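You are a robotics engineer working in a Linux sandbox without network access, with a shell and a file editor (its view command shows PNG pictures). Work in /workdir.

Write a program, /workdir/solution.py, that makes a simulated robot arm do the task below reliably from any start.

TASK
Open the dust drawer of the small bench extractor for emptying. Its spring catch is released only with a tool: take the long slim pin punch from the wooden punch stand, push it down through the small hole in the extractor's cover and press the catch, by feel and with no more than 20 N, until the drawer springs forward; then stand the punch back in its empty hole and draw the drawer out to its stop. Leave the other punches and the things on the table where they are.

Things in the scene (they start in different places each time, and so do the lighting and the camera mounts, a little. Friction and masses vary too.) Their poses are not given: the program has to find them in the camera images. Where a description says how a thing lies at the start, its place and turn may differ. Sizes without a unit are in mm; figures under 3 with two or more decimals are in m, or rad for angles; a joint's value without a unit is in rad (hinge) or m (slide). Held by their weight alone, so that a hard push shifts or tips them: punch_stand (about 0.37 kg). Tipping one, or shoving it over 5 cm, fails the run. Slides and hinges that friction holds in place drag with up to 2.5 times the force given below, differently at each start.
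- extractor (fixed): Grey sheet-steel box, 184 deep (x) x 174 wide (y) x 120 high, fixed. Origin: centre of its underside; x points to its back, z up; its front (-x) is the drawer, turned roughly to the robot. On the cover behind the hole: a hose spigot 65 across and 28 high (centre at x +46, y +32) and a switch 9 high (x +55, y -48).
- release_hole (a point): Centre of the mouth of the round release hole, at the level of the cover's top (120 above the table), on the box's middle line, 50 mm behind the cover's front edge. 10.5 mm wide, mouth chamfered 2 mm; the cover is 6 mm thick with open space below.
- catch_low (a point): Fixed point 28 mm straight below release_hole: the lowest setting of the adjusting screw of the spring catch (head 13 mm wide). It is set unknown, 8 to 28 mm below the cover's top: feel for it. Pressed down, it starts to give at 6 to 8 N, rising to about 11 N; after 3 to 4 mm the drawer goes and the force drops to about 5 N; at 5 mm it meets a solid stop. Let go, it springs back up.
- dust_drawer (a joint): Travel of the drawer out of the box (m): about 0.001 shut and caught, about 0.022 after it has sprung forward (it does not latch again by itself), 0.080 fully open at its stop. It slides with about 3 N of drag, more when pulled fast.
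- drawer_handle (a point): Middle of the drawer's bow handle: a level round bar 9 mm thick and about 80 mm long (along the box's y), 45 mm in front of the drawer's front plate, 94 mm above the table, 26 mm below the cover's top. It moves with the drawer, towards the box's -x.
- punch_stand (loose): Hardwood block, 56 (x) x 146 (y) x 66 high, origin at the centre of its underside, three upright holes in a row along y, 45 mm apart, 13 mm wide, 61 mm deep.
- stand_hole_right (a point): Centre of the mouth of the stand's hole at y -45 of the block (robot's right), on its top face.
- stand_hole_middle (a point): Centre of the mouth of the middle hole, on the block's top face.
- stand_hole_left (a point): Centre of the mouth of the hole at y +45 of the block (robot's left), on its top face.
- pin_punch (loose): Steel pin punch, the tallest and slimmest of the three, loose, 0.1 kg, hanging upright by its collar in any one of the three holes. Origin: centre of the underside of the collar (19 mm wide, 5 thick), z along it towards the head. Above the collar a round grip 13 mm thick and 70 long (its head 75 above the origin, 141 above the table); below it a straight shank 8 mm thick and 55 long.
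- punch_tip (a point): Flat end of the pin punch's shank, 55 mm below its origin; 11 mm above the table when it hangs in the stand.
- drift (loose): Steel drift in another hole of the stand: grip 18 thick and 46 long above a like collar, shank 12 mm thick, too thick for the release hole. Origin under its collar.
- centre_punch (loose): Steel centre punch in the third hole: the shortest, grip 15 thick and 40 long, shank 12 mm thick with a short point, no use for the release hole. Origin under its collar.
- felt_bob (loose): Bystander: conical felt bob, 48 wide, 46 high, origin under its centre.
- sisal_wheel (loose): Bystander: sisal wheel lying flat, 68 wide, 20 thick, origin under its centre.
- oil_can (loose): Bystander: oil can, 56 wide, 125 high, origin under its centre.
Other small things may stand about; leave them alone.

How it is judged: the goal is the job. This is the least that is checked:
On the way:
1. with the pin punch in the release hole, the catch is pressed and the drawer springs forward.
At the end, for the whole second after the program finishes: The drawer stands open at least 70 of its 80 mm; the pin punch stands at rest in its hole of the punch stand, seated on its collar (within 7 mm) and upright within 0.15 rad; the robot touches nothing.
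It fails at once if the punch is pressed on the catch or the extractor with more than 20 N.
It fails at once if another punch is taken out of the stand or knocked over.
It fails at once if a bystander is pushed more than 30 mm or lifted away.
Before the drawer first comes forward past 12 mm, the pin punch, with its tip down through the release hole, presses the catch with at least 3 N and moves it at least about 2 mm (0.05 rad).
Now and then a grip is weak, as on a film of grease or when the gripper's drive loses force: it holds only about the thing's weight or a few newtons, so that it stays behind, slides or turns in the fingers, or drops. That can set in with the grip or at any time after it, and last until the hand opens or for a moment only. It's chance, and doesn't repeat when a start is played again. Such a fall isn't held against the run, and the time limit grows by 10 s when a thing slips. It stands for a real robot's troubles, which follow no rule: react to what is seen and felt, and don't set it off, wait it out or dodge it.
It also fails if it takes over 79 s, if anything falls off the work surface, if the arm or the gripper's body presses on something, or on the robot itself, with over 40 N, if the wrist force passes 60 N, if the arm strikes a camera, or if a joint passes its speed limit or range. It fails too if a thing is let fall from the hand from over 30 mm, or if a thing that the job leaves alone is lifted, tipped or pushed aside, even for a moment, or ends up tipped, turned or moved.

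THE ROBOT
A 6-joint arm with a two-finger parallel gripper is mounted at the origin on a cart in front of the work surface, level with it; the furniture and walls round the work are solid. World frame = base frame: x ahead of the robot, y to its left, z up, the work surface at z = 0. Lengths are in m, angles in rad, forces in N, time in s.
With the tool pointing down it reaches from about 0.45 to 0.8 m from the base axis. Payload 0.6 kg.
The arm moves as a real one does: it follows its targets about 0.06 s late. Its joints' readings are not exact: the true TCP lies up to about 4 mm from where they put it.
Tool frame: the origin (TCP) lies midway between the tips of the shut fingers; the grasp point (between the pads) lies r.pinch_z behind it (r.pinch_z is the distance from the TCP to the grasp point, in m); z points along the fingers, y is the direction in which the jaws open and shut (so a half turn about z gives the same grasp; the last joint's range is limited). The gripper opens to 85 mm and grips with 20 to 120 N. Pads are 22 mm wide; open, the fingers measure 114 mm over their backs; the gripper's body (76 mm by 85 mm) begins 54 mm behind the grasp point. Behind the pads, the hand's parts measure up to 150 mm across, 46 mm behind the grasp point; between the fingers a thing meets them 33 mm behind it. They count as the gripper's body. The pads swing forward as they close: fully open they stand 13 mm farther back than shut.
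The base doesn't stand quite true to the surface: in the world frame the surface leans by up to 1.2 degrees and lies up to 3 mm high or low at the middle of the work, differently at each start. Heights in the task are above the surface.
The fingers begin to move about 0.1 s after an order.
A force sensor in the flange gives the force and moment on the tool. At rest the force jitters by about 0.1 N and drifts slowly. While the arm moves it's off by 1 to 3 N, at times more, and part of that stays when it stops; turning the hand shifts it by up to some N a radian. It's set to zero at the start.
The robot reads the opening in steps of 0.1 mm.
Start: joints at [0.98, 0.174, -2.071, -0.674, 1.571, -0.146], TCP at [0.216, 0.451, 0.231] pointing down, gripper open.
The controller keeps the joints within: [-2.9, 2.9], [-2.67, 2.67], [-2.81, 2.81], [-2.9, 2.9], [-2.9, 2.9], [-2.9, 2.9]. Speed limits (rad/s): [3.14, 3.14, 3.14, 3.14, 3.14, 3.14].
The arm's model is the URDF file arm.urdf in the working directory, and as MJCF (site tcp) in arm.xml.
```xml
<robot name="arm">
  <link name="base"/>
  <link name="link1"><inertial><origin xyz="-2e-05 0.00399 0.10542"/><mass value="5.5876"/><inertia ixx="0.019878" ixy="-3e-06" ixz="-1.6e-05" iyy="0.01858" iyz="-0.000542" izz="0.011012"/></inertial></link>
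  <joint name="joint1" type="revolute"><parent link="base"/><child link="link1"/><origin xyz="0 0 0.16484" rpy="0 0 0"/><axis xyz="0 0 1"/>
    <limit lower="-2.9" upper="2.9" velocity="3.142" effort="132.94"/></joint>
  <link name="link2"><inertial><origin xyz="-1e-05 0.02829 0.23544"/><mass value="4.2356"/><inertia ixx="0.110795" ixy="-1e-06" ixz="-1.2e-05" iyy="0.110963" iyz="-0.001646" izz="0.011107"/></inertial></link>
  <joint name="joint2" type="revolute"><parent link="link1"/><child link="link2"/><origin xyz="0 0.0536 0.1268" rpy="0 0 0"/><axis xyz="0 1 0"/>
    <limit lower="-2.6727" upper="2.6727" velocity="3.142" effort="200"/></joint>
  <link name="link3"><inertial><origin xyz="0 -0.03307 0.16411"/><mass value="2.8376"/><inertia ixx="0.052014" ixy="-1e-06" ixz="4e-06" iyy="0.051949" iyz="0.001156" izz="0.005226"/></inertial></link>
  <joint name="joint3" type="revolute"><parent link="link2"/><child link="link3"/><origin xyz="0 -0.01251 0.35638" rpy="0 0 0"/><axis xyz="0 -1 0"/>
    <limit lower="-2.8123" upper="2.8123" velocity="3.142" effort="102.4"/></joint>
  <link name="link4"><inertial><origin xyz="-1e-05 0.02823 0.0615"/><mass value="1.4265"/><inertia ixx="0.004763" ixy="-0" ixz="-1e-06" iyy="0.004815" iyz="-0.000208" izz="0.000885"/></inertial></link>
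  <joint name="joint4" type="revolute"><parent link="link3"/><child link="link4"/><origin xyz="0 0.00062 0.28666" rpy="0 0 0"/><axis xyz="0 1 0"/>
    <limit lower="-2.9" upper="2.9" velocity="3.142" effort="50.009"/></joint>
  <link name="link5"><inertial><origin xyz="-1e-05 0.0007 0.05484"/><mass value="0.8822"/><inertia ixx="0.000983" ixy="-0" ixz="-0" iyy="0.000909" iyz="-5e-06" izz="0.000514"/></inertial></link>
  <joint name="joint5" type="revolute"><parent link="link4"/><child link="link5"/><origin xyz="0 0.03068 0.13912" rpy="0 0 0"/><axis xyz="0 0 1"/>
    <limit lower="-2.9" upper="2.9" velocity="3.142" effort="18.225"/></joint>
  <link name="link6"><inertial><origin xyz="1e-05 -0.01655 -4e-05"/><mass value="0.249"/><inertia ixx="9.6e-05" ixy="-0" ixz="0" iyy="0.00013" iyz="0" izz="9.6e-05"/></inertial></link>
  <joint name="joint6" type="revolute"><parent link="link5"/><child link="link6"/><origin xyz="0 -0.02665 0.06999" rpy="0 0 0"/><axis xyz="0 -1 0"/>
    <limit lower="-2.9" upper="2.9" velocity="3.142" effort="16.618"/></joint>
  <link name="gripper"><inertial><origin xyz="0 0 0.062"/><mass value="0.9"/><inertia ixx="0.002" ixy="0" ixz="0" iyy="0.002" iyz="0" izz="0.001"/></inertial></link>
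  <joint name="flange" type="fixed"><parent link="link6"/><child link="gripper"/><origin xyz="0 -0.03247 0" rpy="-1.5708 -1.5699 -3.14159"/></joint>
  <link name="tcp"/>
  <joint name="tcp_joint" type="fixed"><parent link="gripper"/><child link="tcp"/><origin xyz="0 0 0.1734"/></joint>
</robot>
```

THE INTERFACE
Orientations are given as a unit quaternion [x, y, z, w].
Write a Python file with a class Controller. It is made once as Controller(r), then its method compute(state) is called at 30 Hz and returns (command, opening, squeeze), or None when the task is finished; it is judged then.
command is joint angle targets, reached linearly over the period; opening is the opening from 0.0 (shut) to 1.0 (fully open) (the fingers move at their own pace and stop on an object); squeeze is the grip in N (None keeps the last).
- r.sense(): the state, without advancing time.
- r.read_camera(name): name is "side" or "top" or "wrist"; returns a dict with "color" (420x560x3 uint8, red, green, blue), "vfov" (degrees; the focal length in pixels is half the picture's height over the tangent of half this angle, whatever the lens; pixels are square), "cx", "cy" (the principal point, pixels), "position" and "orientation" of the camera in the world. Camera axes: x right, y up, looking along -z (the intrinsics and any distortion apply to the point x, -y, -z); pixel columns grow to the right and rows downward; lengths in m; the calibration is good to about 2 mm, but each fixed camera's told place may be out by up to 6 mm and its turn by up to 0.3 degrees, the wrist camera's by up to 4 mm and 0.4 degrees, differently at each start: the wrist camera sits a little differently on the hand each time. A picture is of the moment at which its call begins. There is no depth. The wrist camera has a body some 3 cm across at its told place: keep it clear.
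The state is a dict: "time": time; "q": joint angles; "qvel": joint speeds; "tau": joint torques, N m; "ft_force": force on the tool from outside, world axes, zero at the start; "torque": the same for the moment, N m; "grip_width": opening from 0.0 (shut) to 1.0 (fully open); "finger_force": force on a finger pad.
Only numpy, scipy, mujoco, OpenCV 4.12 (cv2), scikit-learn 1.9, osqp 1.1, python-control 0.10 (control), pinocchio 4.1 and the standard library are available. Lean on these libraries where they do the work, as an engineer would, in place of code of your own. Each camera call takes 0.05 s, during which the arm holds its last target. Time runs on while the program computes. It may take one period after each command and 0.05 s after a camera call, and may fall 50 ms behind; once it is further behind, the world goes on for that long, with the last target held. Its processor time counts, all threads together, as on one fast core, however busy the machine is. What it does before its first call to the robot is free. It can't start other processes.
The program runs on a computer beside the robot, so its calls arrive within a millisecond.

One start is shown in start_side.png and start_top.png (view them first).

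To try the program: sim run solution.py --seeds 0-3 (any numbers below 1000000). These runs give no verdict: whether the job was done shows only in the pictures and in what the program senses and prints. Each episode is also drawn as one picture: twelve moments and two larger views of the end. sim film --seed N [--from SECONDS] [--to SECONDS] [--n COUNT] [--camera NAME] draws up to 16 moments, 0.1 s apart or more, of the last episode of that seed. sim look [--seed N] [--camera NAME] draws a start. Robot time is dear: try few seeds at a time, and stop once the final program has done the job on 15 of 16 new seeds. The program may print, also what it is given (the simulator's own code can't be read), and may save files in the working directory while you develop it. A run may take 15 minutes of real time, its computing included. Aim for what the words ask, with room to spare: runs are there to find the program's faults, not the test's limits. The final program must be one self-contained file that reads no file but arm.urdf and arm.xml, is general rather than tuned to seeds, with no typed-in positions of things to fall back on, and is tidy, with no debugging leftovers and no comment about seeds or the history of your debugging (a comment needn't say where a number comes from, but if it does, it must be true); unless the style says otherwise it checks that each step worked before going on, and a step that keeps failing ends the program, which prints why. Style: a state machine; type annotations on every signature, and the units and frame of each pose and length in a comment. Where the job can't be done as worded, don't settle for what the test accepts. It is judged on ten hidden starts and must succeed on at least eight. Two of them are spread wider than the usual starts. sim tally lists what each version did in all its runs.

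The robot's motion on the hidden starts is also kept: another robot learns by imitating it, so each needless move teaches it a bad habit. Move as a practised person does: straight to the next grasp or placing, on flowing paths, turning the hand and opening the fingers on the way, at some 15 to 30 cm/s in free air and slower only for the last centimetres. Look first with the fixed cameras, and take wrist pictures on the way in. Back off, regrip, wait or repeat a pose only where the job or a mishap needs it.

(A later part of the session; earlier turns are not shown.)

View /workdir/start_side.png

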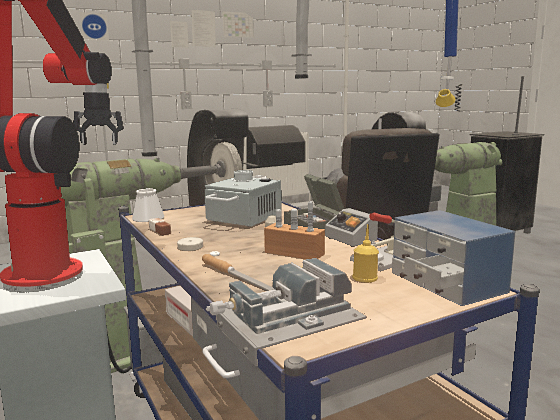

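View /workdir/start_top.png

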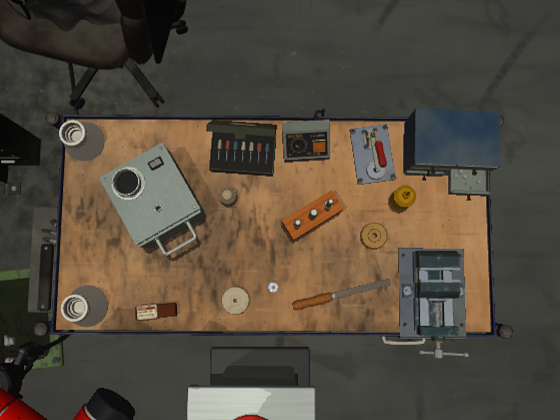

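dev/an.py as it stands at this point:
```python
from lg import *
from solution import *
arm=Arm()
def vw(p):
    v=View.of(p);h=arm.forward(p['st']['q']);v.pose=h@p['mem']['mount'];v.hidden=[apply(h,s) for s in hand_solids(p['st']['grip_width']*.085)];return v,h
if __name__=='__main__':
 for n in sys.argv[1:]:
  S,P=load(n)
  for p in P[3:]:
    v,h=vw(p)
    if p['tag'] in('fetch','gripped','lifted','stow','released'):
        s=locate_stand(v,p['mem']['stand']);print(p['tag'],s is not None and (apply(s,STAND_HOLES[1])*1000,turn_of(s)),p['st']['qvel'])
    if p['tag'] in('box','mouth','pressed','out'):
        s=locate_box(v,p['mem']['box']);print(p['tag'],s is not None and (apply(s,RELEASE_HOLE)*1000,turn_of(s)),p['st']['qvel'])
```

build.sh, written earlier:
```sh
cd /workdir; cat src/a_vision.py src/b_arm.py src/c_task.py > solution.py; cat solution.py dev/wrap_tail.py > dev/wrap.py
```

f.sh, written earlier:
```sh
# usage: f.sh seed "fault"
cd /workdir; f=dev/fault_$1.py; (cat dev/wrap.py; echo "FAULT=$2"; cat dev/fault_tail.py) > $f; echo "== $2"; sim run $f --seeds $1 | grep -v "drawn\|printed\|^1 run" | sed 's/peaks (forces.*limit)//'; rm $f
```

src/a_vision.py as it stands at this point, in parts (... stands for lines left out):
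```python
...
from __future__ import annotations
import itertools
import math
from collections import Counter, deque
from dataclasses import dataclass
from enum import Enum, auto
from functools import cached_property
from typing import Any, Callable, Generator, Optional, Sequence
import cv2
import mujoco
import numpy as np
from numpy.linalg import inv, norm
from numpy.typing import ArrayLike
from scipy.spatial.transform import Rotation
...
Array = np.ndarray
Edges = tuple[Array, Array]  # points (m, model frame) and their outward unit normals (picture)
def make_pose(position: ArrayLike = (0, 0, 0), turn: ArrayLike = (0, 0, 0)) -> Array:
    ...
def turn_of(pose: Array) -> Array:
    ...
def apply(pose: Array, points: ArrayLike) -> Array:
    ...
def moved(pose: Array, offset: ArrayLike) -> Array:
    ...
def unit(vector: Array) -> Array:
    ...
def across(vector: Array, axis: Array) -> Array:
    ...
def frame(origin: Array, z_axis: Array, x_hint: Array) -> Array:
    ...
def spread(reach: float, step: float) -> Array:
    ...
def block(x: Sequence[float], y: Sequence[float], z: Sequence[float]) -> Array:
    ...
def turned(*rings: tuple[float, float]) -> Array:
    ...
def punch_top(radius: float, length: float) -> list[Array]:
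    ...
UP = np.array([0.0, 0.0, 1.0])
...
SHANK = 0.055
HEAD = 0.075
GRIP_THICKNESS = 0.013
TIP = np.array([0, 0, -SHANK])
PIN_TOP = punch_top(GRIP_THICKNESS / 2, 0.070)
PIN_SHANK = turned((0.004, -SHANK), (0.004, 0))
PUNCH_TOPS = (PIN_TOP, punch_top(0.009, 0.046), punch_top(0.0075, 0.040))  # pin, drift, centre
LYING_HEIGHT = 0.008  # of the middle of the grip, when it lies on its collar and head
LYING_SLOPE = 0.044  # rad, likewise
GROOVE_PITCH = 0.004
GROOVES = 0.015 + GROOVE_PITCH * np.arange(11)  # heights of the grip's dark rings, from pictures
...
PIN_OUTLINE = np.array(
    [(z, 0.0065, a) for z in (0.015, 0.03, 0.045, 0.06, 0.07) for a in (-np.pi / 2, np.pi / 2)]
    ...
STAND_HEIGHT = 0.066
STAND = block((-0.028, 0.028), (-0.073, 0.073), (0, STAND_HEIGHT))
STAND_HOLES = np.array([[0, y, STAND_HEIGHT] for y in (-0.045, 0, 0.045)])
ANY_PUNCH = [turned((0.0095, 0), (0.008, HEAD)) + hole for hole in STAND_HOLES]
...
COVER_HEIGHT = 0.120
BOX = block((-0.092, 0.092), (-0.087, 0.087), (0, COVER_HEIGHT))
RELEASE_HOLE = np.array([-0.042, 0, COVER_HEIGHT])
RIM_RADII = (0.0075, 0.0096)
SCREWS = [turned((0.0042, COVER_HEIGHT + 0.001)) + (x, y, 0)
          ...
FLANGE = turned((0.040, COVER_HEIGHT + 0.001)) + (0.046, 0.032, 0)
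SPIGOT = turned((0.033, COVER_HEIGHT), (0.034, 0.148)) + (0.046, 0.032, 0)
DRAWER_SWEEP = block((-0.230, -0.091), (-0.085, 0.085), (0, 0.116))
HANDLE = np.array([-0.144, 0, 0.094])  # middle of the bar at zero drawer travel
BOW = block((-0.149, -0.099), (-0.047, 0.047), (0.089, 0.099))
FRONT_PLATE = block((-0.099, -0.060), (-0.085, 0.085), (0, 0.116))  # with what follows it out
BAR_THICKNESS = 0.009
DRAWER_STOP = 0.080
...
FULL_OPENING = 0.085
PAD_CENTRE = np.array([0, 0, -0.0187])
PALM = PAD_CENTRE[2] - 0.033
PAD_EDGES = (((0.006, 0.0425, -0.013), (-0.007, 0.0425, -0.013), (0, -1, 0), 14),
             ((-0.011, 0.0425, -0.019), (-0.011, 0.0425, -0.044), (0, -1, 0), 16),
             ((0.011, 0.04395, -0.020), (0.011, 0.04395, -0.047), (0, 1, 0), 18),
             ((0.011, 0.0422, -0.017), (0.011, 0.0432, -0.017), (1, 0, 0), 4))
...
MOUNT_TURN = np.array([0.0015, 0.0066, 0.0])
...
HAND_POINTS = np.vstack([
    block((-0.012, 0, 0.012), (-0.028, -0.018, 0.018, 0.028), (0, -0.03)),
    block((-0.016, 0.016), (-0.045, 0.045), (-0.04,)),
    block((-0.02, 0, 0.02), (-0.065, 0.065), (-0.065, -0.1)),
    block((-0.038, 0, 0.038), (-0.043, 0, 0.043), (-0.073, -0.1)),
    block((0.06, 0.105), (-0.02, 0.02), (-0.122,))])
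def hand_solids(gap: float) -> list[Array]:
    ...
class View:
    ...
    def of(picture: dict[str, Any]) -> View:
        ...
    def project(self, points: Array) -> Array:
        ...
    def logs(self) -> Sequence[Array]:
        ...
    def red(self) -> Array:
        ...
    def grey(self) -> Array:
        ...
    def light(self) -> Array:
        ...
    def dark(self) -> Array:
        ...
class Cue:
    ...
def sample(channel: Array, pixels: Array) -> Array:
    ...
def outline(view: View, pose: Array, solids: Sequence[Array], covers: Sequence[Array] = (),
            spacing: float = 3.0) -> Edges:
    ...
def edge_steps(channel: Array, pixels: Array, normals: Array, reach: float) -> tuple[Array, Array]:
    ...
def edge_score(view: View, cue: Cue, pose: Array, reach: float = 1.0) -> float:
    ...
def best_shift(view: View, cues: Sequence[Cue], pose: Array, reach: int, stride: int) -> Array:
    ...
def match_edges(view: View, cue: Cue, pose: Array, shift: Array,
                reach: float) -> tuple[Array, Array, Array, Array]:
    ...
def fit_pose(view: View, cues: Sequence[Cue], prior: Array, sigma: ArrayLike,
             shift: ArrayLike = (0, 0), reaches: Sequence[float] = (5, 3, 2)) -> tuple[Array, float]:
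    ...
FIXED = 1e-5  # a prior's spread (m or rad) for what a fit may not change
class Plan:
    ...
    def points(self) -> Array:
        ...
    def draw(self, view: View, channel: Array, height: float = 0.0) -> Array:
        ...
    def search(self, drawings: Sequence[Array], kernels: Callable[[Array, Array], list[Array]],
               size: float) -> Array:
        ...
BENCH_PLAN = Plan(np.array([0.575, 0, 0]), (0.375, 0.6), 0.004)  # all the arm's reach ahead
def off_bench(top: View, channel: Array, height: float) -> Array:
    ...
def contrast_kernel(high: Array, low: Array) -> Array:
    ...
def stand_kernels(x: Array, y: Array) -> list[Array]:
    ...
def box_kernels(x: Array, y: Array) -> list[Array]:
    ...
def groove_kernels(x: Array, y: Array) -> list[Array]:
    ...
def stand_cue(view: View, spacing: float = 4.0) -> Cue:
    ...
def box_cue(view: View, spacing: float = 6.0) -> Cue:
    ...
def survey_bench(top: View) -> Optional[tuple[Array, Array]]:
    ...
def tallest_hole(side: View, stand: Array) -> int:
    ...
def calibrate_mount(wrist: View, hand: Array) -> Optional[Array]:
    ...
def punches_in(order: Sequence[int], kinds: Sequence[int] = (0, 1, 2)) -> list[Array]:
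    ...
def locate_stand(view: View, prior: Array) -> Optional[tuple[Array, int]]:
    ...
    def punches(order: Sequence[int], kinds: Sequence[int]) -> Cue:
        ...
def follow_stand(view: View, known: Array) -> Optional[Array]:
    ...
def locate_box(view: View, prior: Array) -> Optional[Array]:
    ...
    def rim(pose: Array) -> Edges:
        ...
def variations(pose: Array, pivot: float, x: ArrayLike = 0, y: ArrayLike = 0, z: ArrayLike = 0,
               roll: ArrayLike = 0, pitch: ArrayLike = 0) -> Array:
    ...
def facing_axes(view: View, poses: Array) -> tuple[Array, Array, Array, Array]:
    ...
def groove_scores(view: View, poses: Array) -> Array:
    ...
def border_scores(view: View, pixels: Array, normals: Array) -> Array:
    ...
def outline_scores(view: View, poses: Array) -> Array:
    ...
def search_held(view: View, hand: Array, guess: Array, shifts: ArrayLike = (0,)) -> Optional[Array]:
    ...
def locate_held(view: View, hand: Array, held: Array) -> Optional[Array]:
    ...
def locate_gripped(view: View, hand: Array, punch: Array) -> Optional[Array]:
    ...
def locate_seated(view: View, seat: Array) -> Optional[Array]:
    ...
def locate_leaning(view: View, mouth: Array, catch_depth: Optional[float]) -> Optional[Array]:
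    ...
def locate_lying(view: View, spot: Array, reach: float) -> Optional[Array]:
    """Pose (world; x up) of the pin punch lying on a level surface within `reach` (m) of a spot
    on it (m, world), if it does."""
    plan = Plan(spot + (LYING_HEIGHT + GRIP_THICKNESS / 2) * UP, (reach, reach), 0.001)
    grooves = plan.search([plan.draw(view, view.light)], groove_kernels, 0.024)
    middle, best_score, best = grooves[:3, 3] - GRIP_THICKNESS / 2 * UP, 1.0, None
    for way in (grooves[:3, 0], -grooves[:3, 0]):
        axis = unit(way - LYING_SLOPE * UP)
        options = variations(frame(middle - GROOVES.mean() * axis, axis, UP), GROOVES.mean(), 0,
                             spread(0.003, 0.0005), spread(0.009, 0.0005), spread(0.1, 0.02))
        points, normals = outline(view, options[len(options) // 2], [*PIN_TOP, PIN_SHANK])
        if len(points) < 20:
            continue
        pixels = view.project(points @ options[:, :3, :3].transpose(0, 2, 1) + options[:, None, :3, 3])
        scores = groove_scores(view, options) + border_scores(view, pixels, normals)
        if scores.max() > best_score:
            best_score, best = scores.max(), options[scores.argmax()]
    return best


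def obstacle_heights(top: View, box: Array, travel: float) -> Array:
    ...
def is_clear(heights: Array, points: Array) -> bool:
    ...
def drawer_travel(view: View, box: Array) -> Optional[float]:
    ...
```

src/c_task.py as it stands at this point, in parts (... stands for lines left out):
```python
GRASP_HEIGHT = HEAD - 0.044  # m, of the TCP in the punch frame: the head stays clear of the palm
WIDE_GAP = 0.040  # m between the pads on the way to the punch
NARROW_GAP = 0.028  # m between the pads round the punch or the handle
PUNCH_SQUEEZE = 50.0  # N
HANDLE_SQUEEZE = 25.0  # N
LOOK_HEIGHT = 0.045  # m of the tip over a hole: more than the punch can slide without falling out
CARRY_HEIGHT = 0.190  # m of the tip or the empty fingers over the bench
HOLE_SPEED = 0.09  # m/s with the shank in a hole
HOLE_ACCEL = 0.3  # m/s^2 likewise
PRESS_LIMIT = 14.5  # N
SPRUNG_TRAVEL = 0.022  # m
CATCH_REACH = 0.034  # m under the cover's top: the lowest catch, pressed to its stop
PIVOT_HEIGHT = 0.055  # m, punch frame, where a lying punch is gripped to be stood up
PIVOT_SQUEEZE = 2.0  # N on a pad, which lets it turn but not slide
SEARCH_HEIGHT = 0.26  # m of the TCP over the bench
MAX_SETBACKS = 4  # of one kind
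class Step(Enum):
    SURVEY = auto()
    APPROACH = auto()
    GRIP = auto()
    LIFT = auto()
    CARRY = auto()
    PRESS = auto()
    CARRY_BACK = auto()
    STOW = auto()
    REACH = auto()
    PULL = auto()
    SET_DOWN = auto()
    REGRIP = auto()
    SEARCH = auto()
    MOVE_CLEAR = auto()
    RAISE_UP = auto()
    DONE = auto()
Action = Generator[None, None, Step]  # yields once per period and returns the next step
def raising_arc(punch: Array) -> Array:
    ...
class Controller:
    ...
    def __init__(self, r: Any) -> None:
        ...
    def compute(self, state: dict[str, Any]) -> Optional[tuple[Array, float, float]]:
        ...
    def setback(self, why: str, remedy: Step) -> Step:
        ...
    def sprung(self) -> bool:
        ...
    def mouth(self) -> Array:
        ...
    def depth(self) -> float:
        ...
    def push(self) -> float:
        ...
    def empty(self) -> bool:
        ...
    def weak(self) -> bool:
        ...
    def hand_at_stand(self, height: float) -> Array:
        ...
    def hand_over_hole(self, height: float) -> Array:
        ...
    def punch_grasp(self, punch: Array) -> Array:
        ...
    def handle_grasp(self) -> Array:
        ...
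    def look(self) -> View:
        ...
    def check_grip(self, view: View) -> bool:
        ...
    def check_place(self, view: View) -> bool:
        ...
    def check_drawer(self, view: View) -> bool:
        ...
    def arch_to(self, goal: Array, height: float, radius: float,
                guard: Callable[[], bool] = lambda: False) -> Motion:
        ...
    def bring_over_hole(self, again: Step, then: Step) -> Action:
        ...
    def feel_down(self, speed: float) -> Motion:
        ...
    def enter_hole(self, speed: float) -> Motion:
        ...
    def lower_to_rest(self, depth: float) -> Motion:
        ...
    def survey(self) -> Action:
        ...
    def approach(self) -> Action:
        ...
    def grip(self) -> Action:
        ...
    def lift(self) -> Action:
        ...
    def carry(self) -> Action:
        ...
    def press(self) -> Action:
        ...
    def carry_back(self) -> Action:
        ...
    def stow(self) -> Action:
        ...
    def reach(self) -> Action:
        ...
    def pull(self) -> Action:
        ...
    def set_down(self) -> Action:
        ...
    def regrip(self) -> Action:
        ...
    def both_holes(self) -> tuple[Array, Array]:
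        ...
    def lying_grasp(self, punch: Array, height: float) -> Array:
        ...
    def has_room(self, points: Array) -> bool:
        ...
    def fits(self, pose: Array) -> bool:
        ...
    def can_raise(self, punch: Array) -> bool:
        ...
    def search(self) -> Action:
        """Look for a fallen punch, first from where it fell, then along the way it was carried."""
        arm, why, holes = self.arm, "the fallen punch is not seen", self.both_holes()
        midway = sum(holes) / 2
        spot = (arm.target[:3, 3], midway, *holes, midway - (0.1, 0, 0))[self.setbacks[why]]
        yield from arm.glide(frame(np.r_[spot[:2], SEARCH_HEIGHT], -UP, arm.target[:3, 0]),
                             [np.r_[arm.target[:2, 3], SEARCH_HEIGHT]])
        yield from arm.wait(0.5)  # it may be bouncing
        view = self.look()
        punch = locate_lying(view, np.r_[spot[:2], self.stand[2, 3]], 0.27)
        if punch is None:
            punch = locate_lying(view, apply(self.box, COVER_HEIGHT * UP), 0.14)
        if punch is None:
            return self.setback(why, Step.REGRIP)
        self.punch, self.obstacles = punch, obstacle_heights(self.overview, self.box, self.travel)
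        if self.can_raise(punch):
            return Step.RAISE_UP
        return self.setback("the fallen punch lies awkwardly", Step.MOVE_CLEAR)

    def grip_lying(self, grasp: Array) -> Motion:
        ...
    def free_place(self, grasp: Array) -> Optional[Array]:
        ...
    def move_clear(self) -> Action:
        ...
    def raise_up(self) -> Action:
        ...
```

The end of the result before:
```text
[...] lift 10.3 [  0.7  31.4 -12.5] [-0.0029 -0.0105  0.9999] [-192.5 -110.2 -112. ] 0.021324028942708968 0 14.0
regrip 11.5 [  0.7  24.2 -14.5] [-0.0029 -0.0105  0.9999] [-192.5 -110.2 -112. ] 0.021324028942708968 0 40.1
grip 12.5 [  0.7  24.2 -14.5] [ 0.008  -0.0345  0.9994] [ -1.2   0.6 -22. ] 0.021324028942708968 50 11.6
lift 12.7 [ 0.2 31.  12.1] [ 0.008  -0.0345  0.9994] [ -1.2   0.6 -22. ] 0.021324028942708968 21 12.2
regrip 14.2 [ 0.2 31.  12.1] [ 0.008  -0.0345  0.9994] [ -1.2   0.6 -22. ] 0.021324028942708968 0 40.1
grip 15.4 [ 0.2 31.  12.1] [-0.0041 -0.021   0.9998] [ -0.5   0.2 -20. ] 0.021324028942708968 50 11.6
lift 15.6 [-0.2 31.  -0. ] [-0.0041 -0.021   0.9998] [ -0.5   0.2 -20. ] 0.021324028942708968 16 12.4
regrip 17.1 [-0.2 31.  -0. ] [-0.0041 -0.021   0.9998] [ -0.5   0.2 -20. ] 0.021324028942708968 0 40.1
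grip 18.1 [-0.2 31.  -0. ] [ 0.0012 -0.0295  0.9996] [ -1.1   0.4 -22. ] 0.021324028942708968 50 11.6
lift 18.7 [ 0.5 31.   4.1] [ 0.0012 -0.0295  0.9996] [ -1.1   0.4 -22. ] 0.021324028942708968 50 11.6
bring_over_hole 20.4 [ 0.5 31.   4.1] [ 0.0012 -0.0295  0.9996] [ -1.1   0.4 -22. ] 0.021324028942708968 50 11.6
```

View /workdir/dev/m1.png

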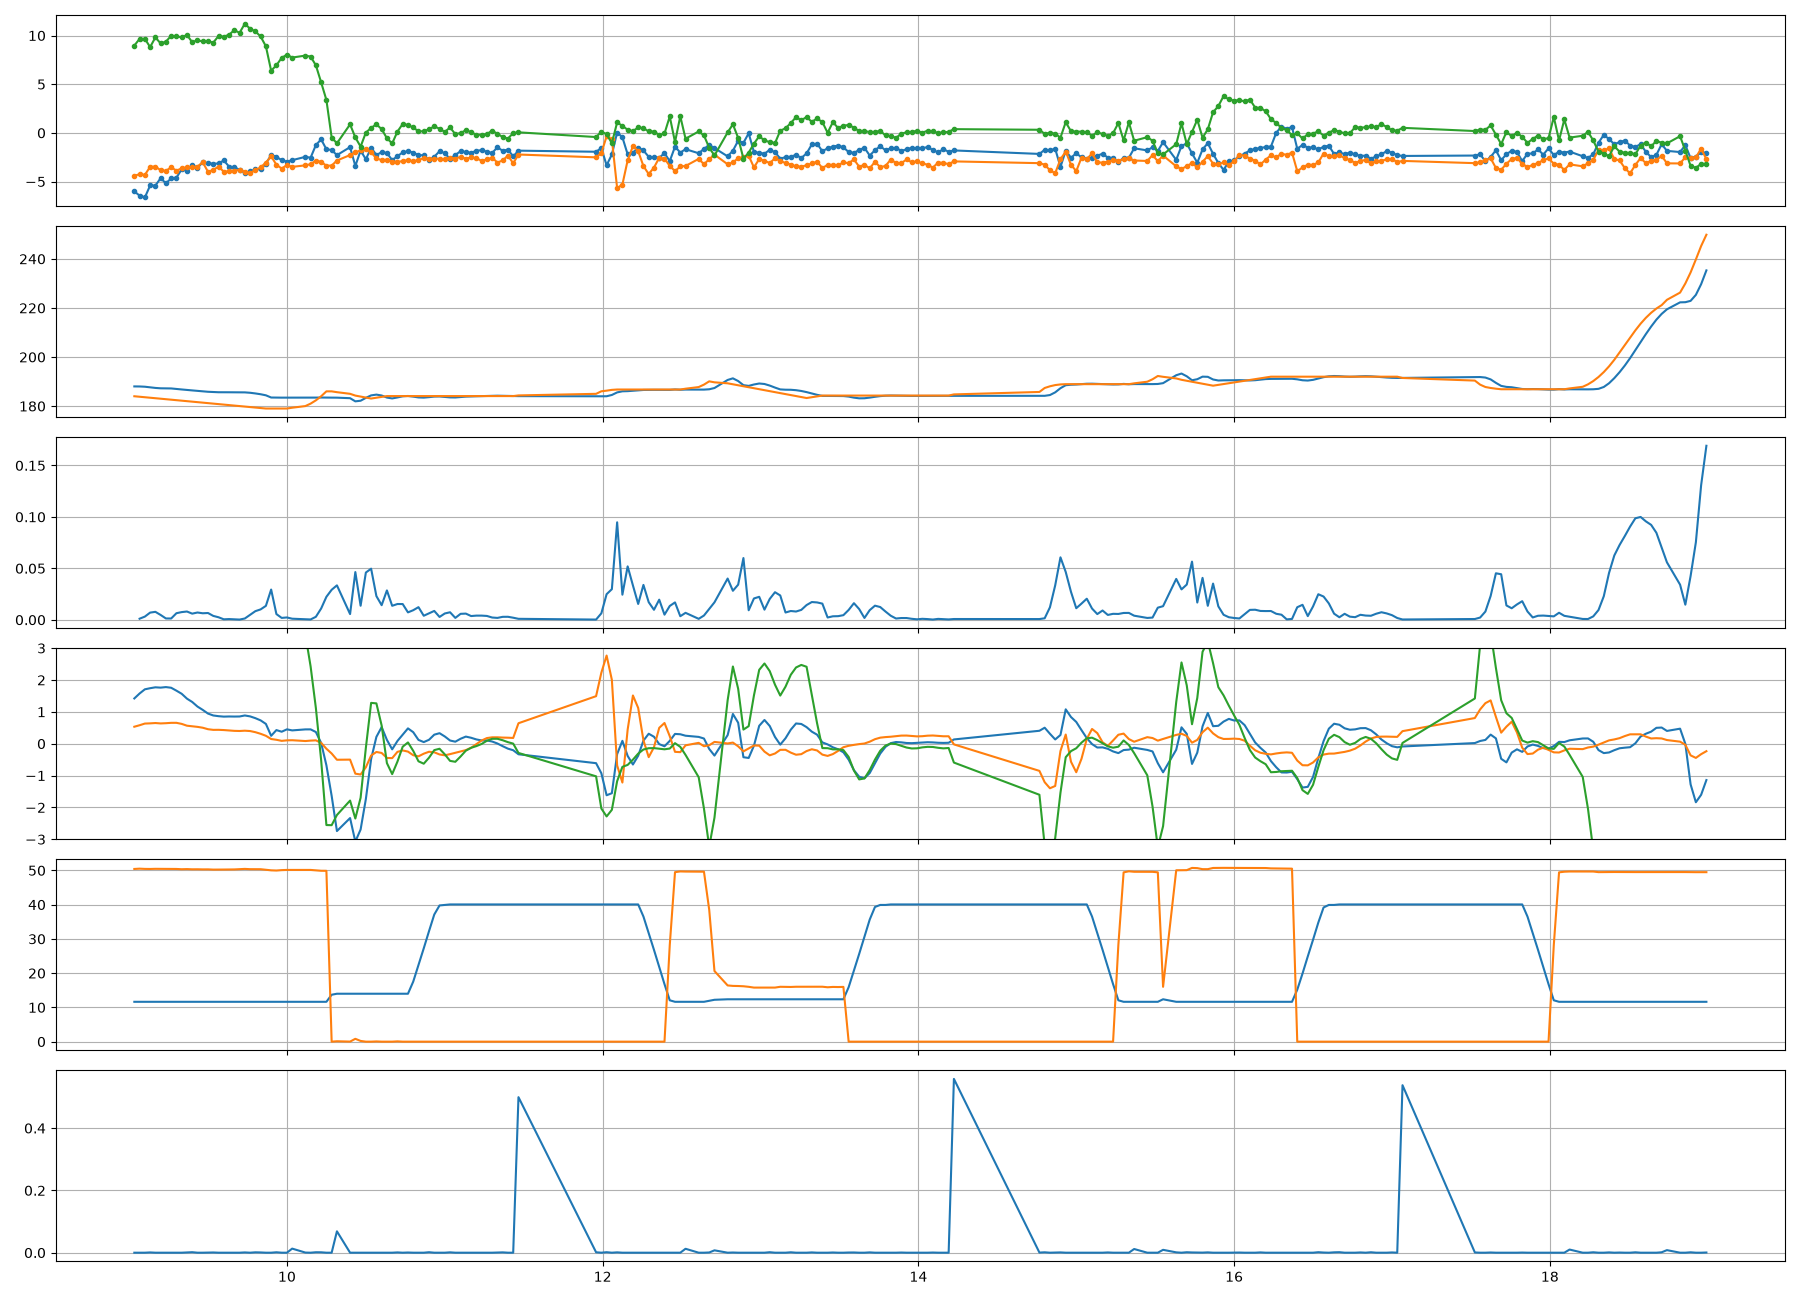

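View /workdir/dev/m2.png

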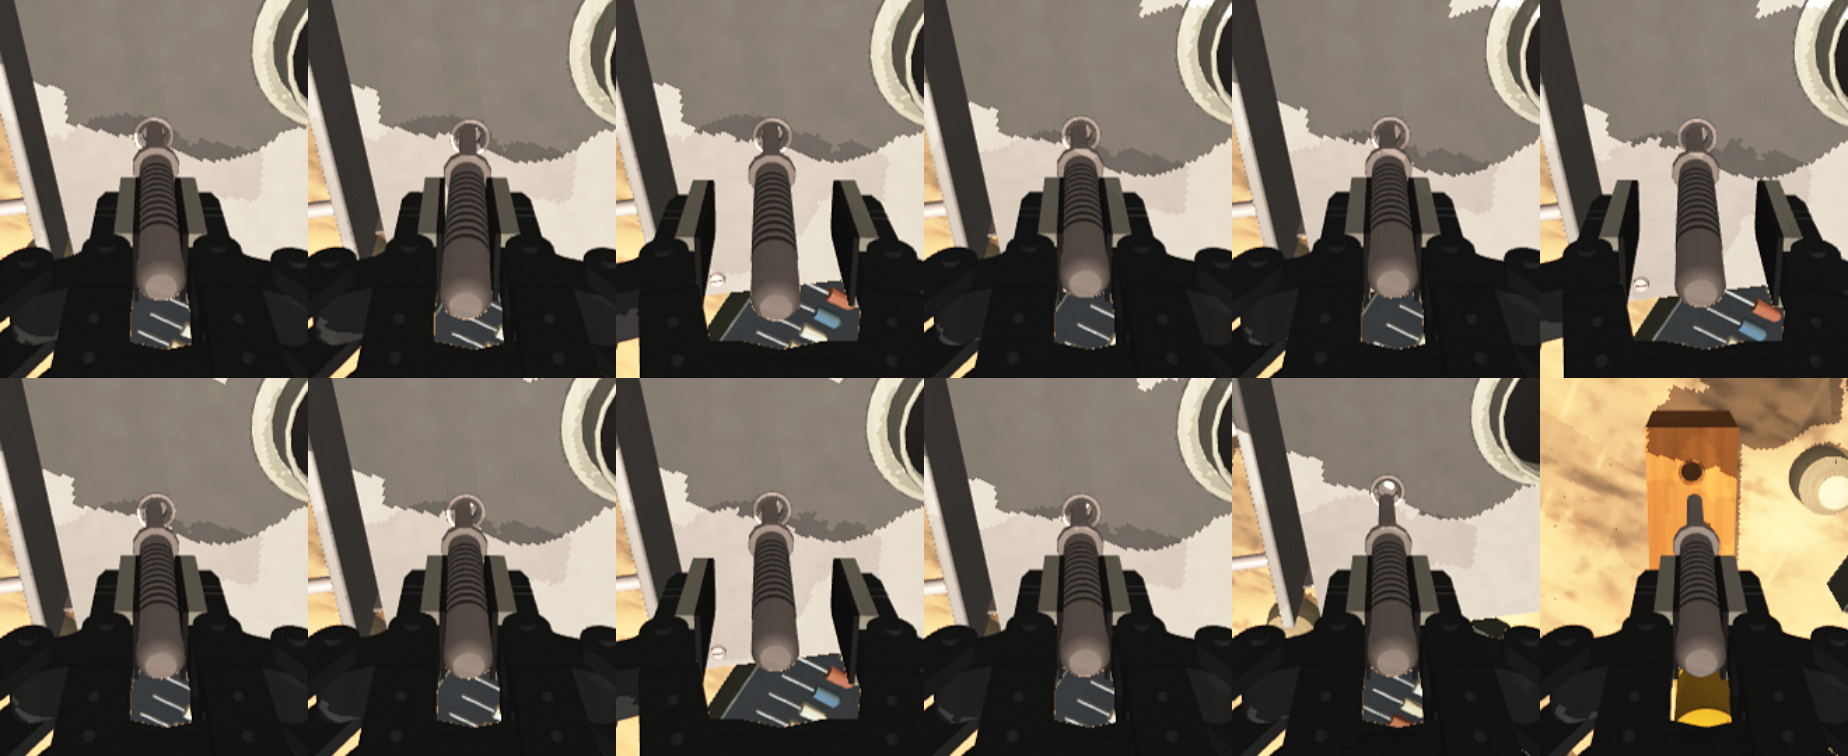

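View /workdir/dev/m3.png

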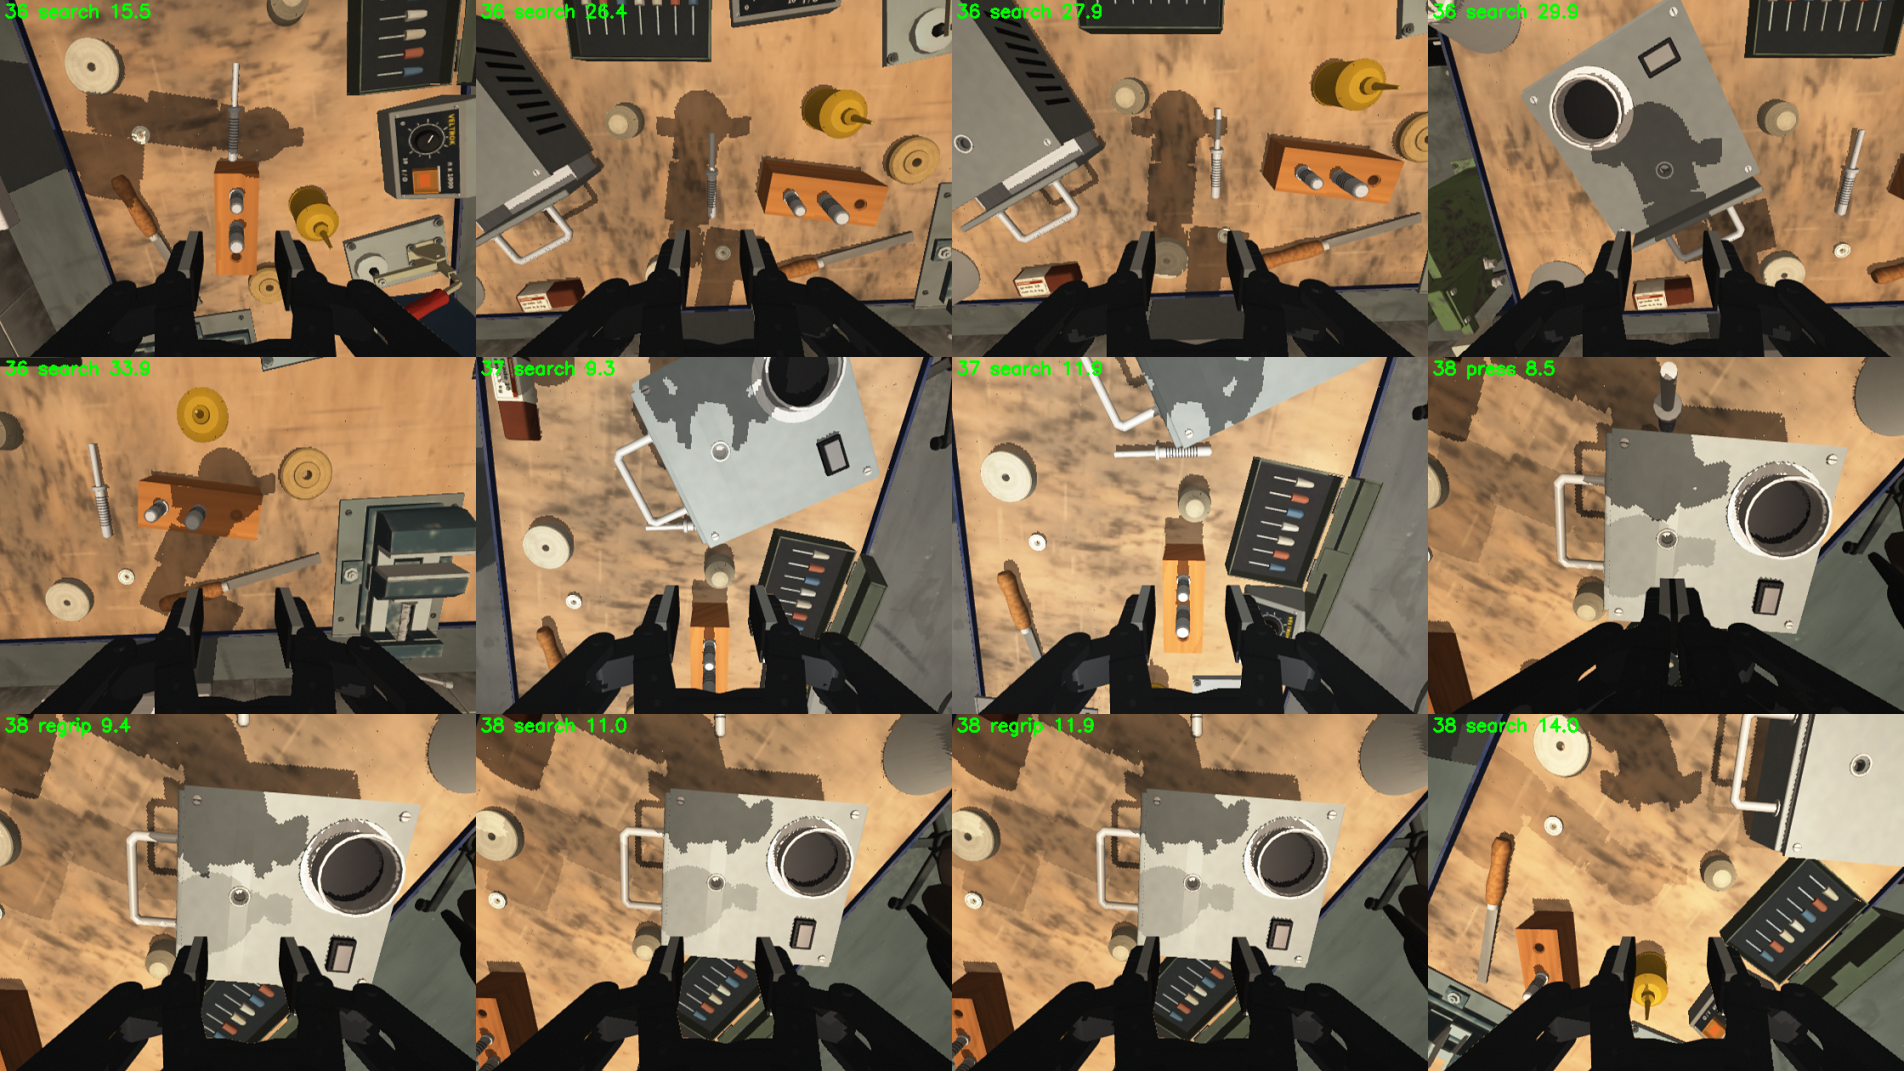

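```bash
cd /workdir; python - <<'E'
s=open('src/a_vision.py').read()
s=s.replace('''    grooves = plan.search([plan.draw(view, view.light)], groove_kernels, 0.024)
''','''    light = plan.draw(view, view.light)
    ripple = np.tanh((light - cv2.GaussianBlur(light, (0, 0), 1.5)) / 0.1)
    grooves = plan.search([ripple], groove_kernels, 0.024)
''')
open('src/a_vision.py','w').write(s)
s=open('src/c_task.py').read()
s=s.replace('''        midway = sum(holes) / 2
        spot = (arm.target[:3, 3], midway, *holes, midway - (0.1, 0, 0))[self.setbacks[why]]
''','''        beyond_box = apply(self.box, RELEASE_HOLE + (-0.08, 0.14, 0))
        spot = (arm.target[:3, 3], sum(holes) / 2, beyond_box, *holes)[self.setbacks[why]]
''')
open('src/c_task.py','w').write(s)
E
sh dev/build.sh; python - <<'E'
import sys; sys.path.insert(0,'dev')
from an import *
for n in range(25,39):
  S,P=load(n);o=[]
  for p in P:
    if p['tag']=='search':
      m=p['mem'];v,h=vw(p)
      a=locate_lying(v,np.r_[h[:2,3],m['stand'][2,3]],.27);b=locate_lying(v,apply(m['box'],COVER_HEIGHT*UP),.14)
      o.append(('B',*(a[:2,3]*1000).round().tolist(),round(float(a[0,2]),1)) if a is not None else ('C',*(b[:2,3]*1000).round().tolist()) if b is not None else None)
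  print(n,o)
E
sh dev/f.sh 6 "('loose','LIFT',2,0.2,14.)"; sh dev/f.sh 31 "('blip','PRESS',1,.1,(16,10))"
```

```text
25 [('B', 584.0, -6.0, 0.8)]
26 [('B', 561.0, 38.0, 0.4)]
27 [('C', 567.0, 237.0), ('B', 518.0, 383.0, 0.1)]
28 [('B', 645.0, -85.0, 1.0), ('B', 638.0, -82.0, 0.9), ('B', 637.0, -78.0, 0.9), ('B', 631.0, -76.0, 0.9), ('B', 627.0, -71.0, 0.9)]
29 [('B', 559.0, 49.0, 0.5), ('B', 531.0, -3.0, 0.5), ('B', 530.0, -3.0, 0.5), ('B', 538.0, -3.0, 0.6), ('B', 537.0, -3.0, 0.6)]
30 [('B', 565.0, 37.0, 0.4), ('B', 539.0, -24.0, 0.5)]
31 [('B', 675.0, -126.0, -0.9)]
32 [('B', 559.0, 49.0, 0.5)]
33 [('B', 588.0, 84.0, 0.8)]
34 [('B', 559.0, 49.0, 0.5), ('B', 521.0, 18.0, 0.2)]
35 []
36 [('B', 536.0, -36.0, -0.2), ('B', 544.0, -41.0, -1.0), ('B', 544.0, -40.0, -1.0), None, ('B', 545.0, -44.0, -1.0)]
37 [None, ('B', 564.0, 110.0, 1.0)]
38 [None, None, None, None, None]
== ('loose','LIFT',2,0.2,14.)
seed 6: ran (25.11 s, 0.38 s of it while the program computed)
  : {'wrist_N': 13.13, 'joint_speed': 0.33}
    data/run_039.pkl
    [0.0] APPROACH [3.3] GRIP [4.5] LIFT [5.5] CARRY [7.6] PRESS [10.7] LIFT the punch slipped as it was lifted: going on with SET_DOWN.
    [11.1] SET_DOWN ff 0.0 14.0
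    [11.8] REGRIP [12.6] GRIP [13.5] LIFT [14.0] CARRY_BACK [16.2] STOW [18.5] REACH [20.7] PULL Done: the punch is stowed and the drawer is 79 mm open.
    [23.8] DONE 
== ('blip','PRESS',1,.1,(16,10))
seed 31: ran (42.35 s, 0.92 s of it while the program computed)
  : {'wrist_N': 22.42, 'joint_speed': 0.76}
    data/run_040.pkl
    [0.0] APPROACH [3.1] GRIP [4.3] LIFT [5.3] CARRY [7.6] PRESS the punch has left the hand: going on with REGRIP.
    [8.4] REGRIP [9.3] SEARCH [10.9] RAISE_UP [17.3] CARRY_BACK [21.1] STOW [22.9] REGRIP [23.1] GRIP [24.0] LIFT [25.0] CARRY [27.3] PRESS [30.6] LIFT [31.2] CARRY_BACK [33.5] STOW [35.7] REACH [37.9] PULL Done: the punch is stowed and the drawer is 80 mm open.
    [41.0] DONE
```

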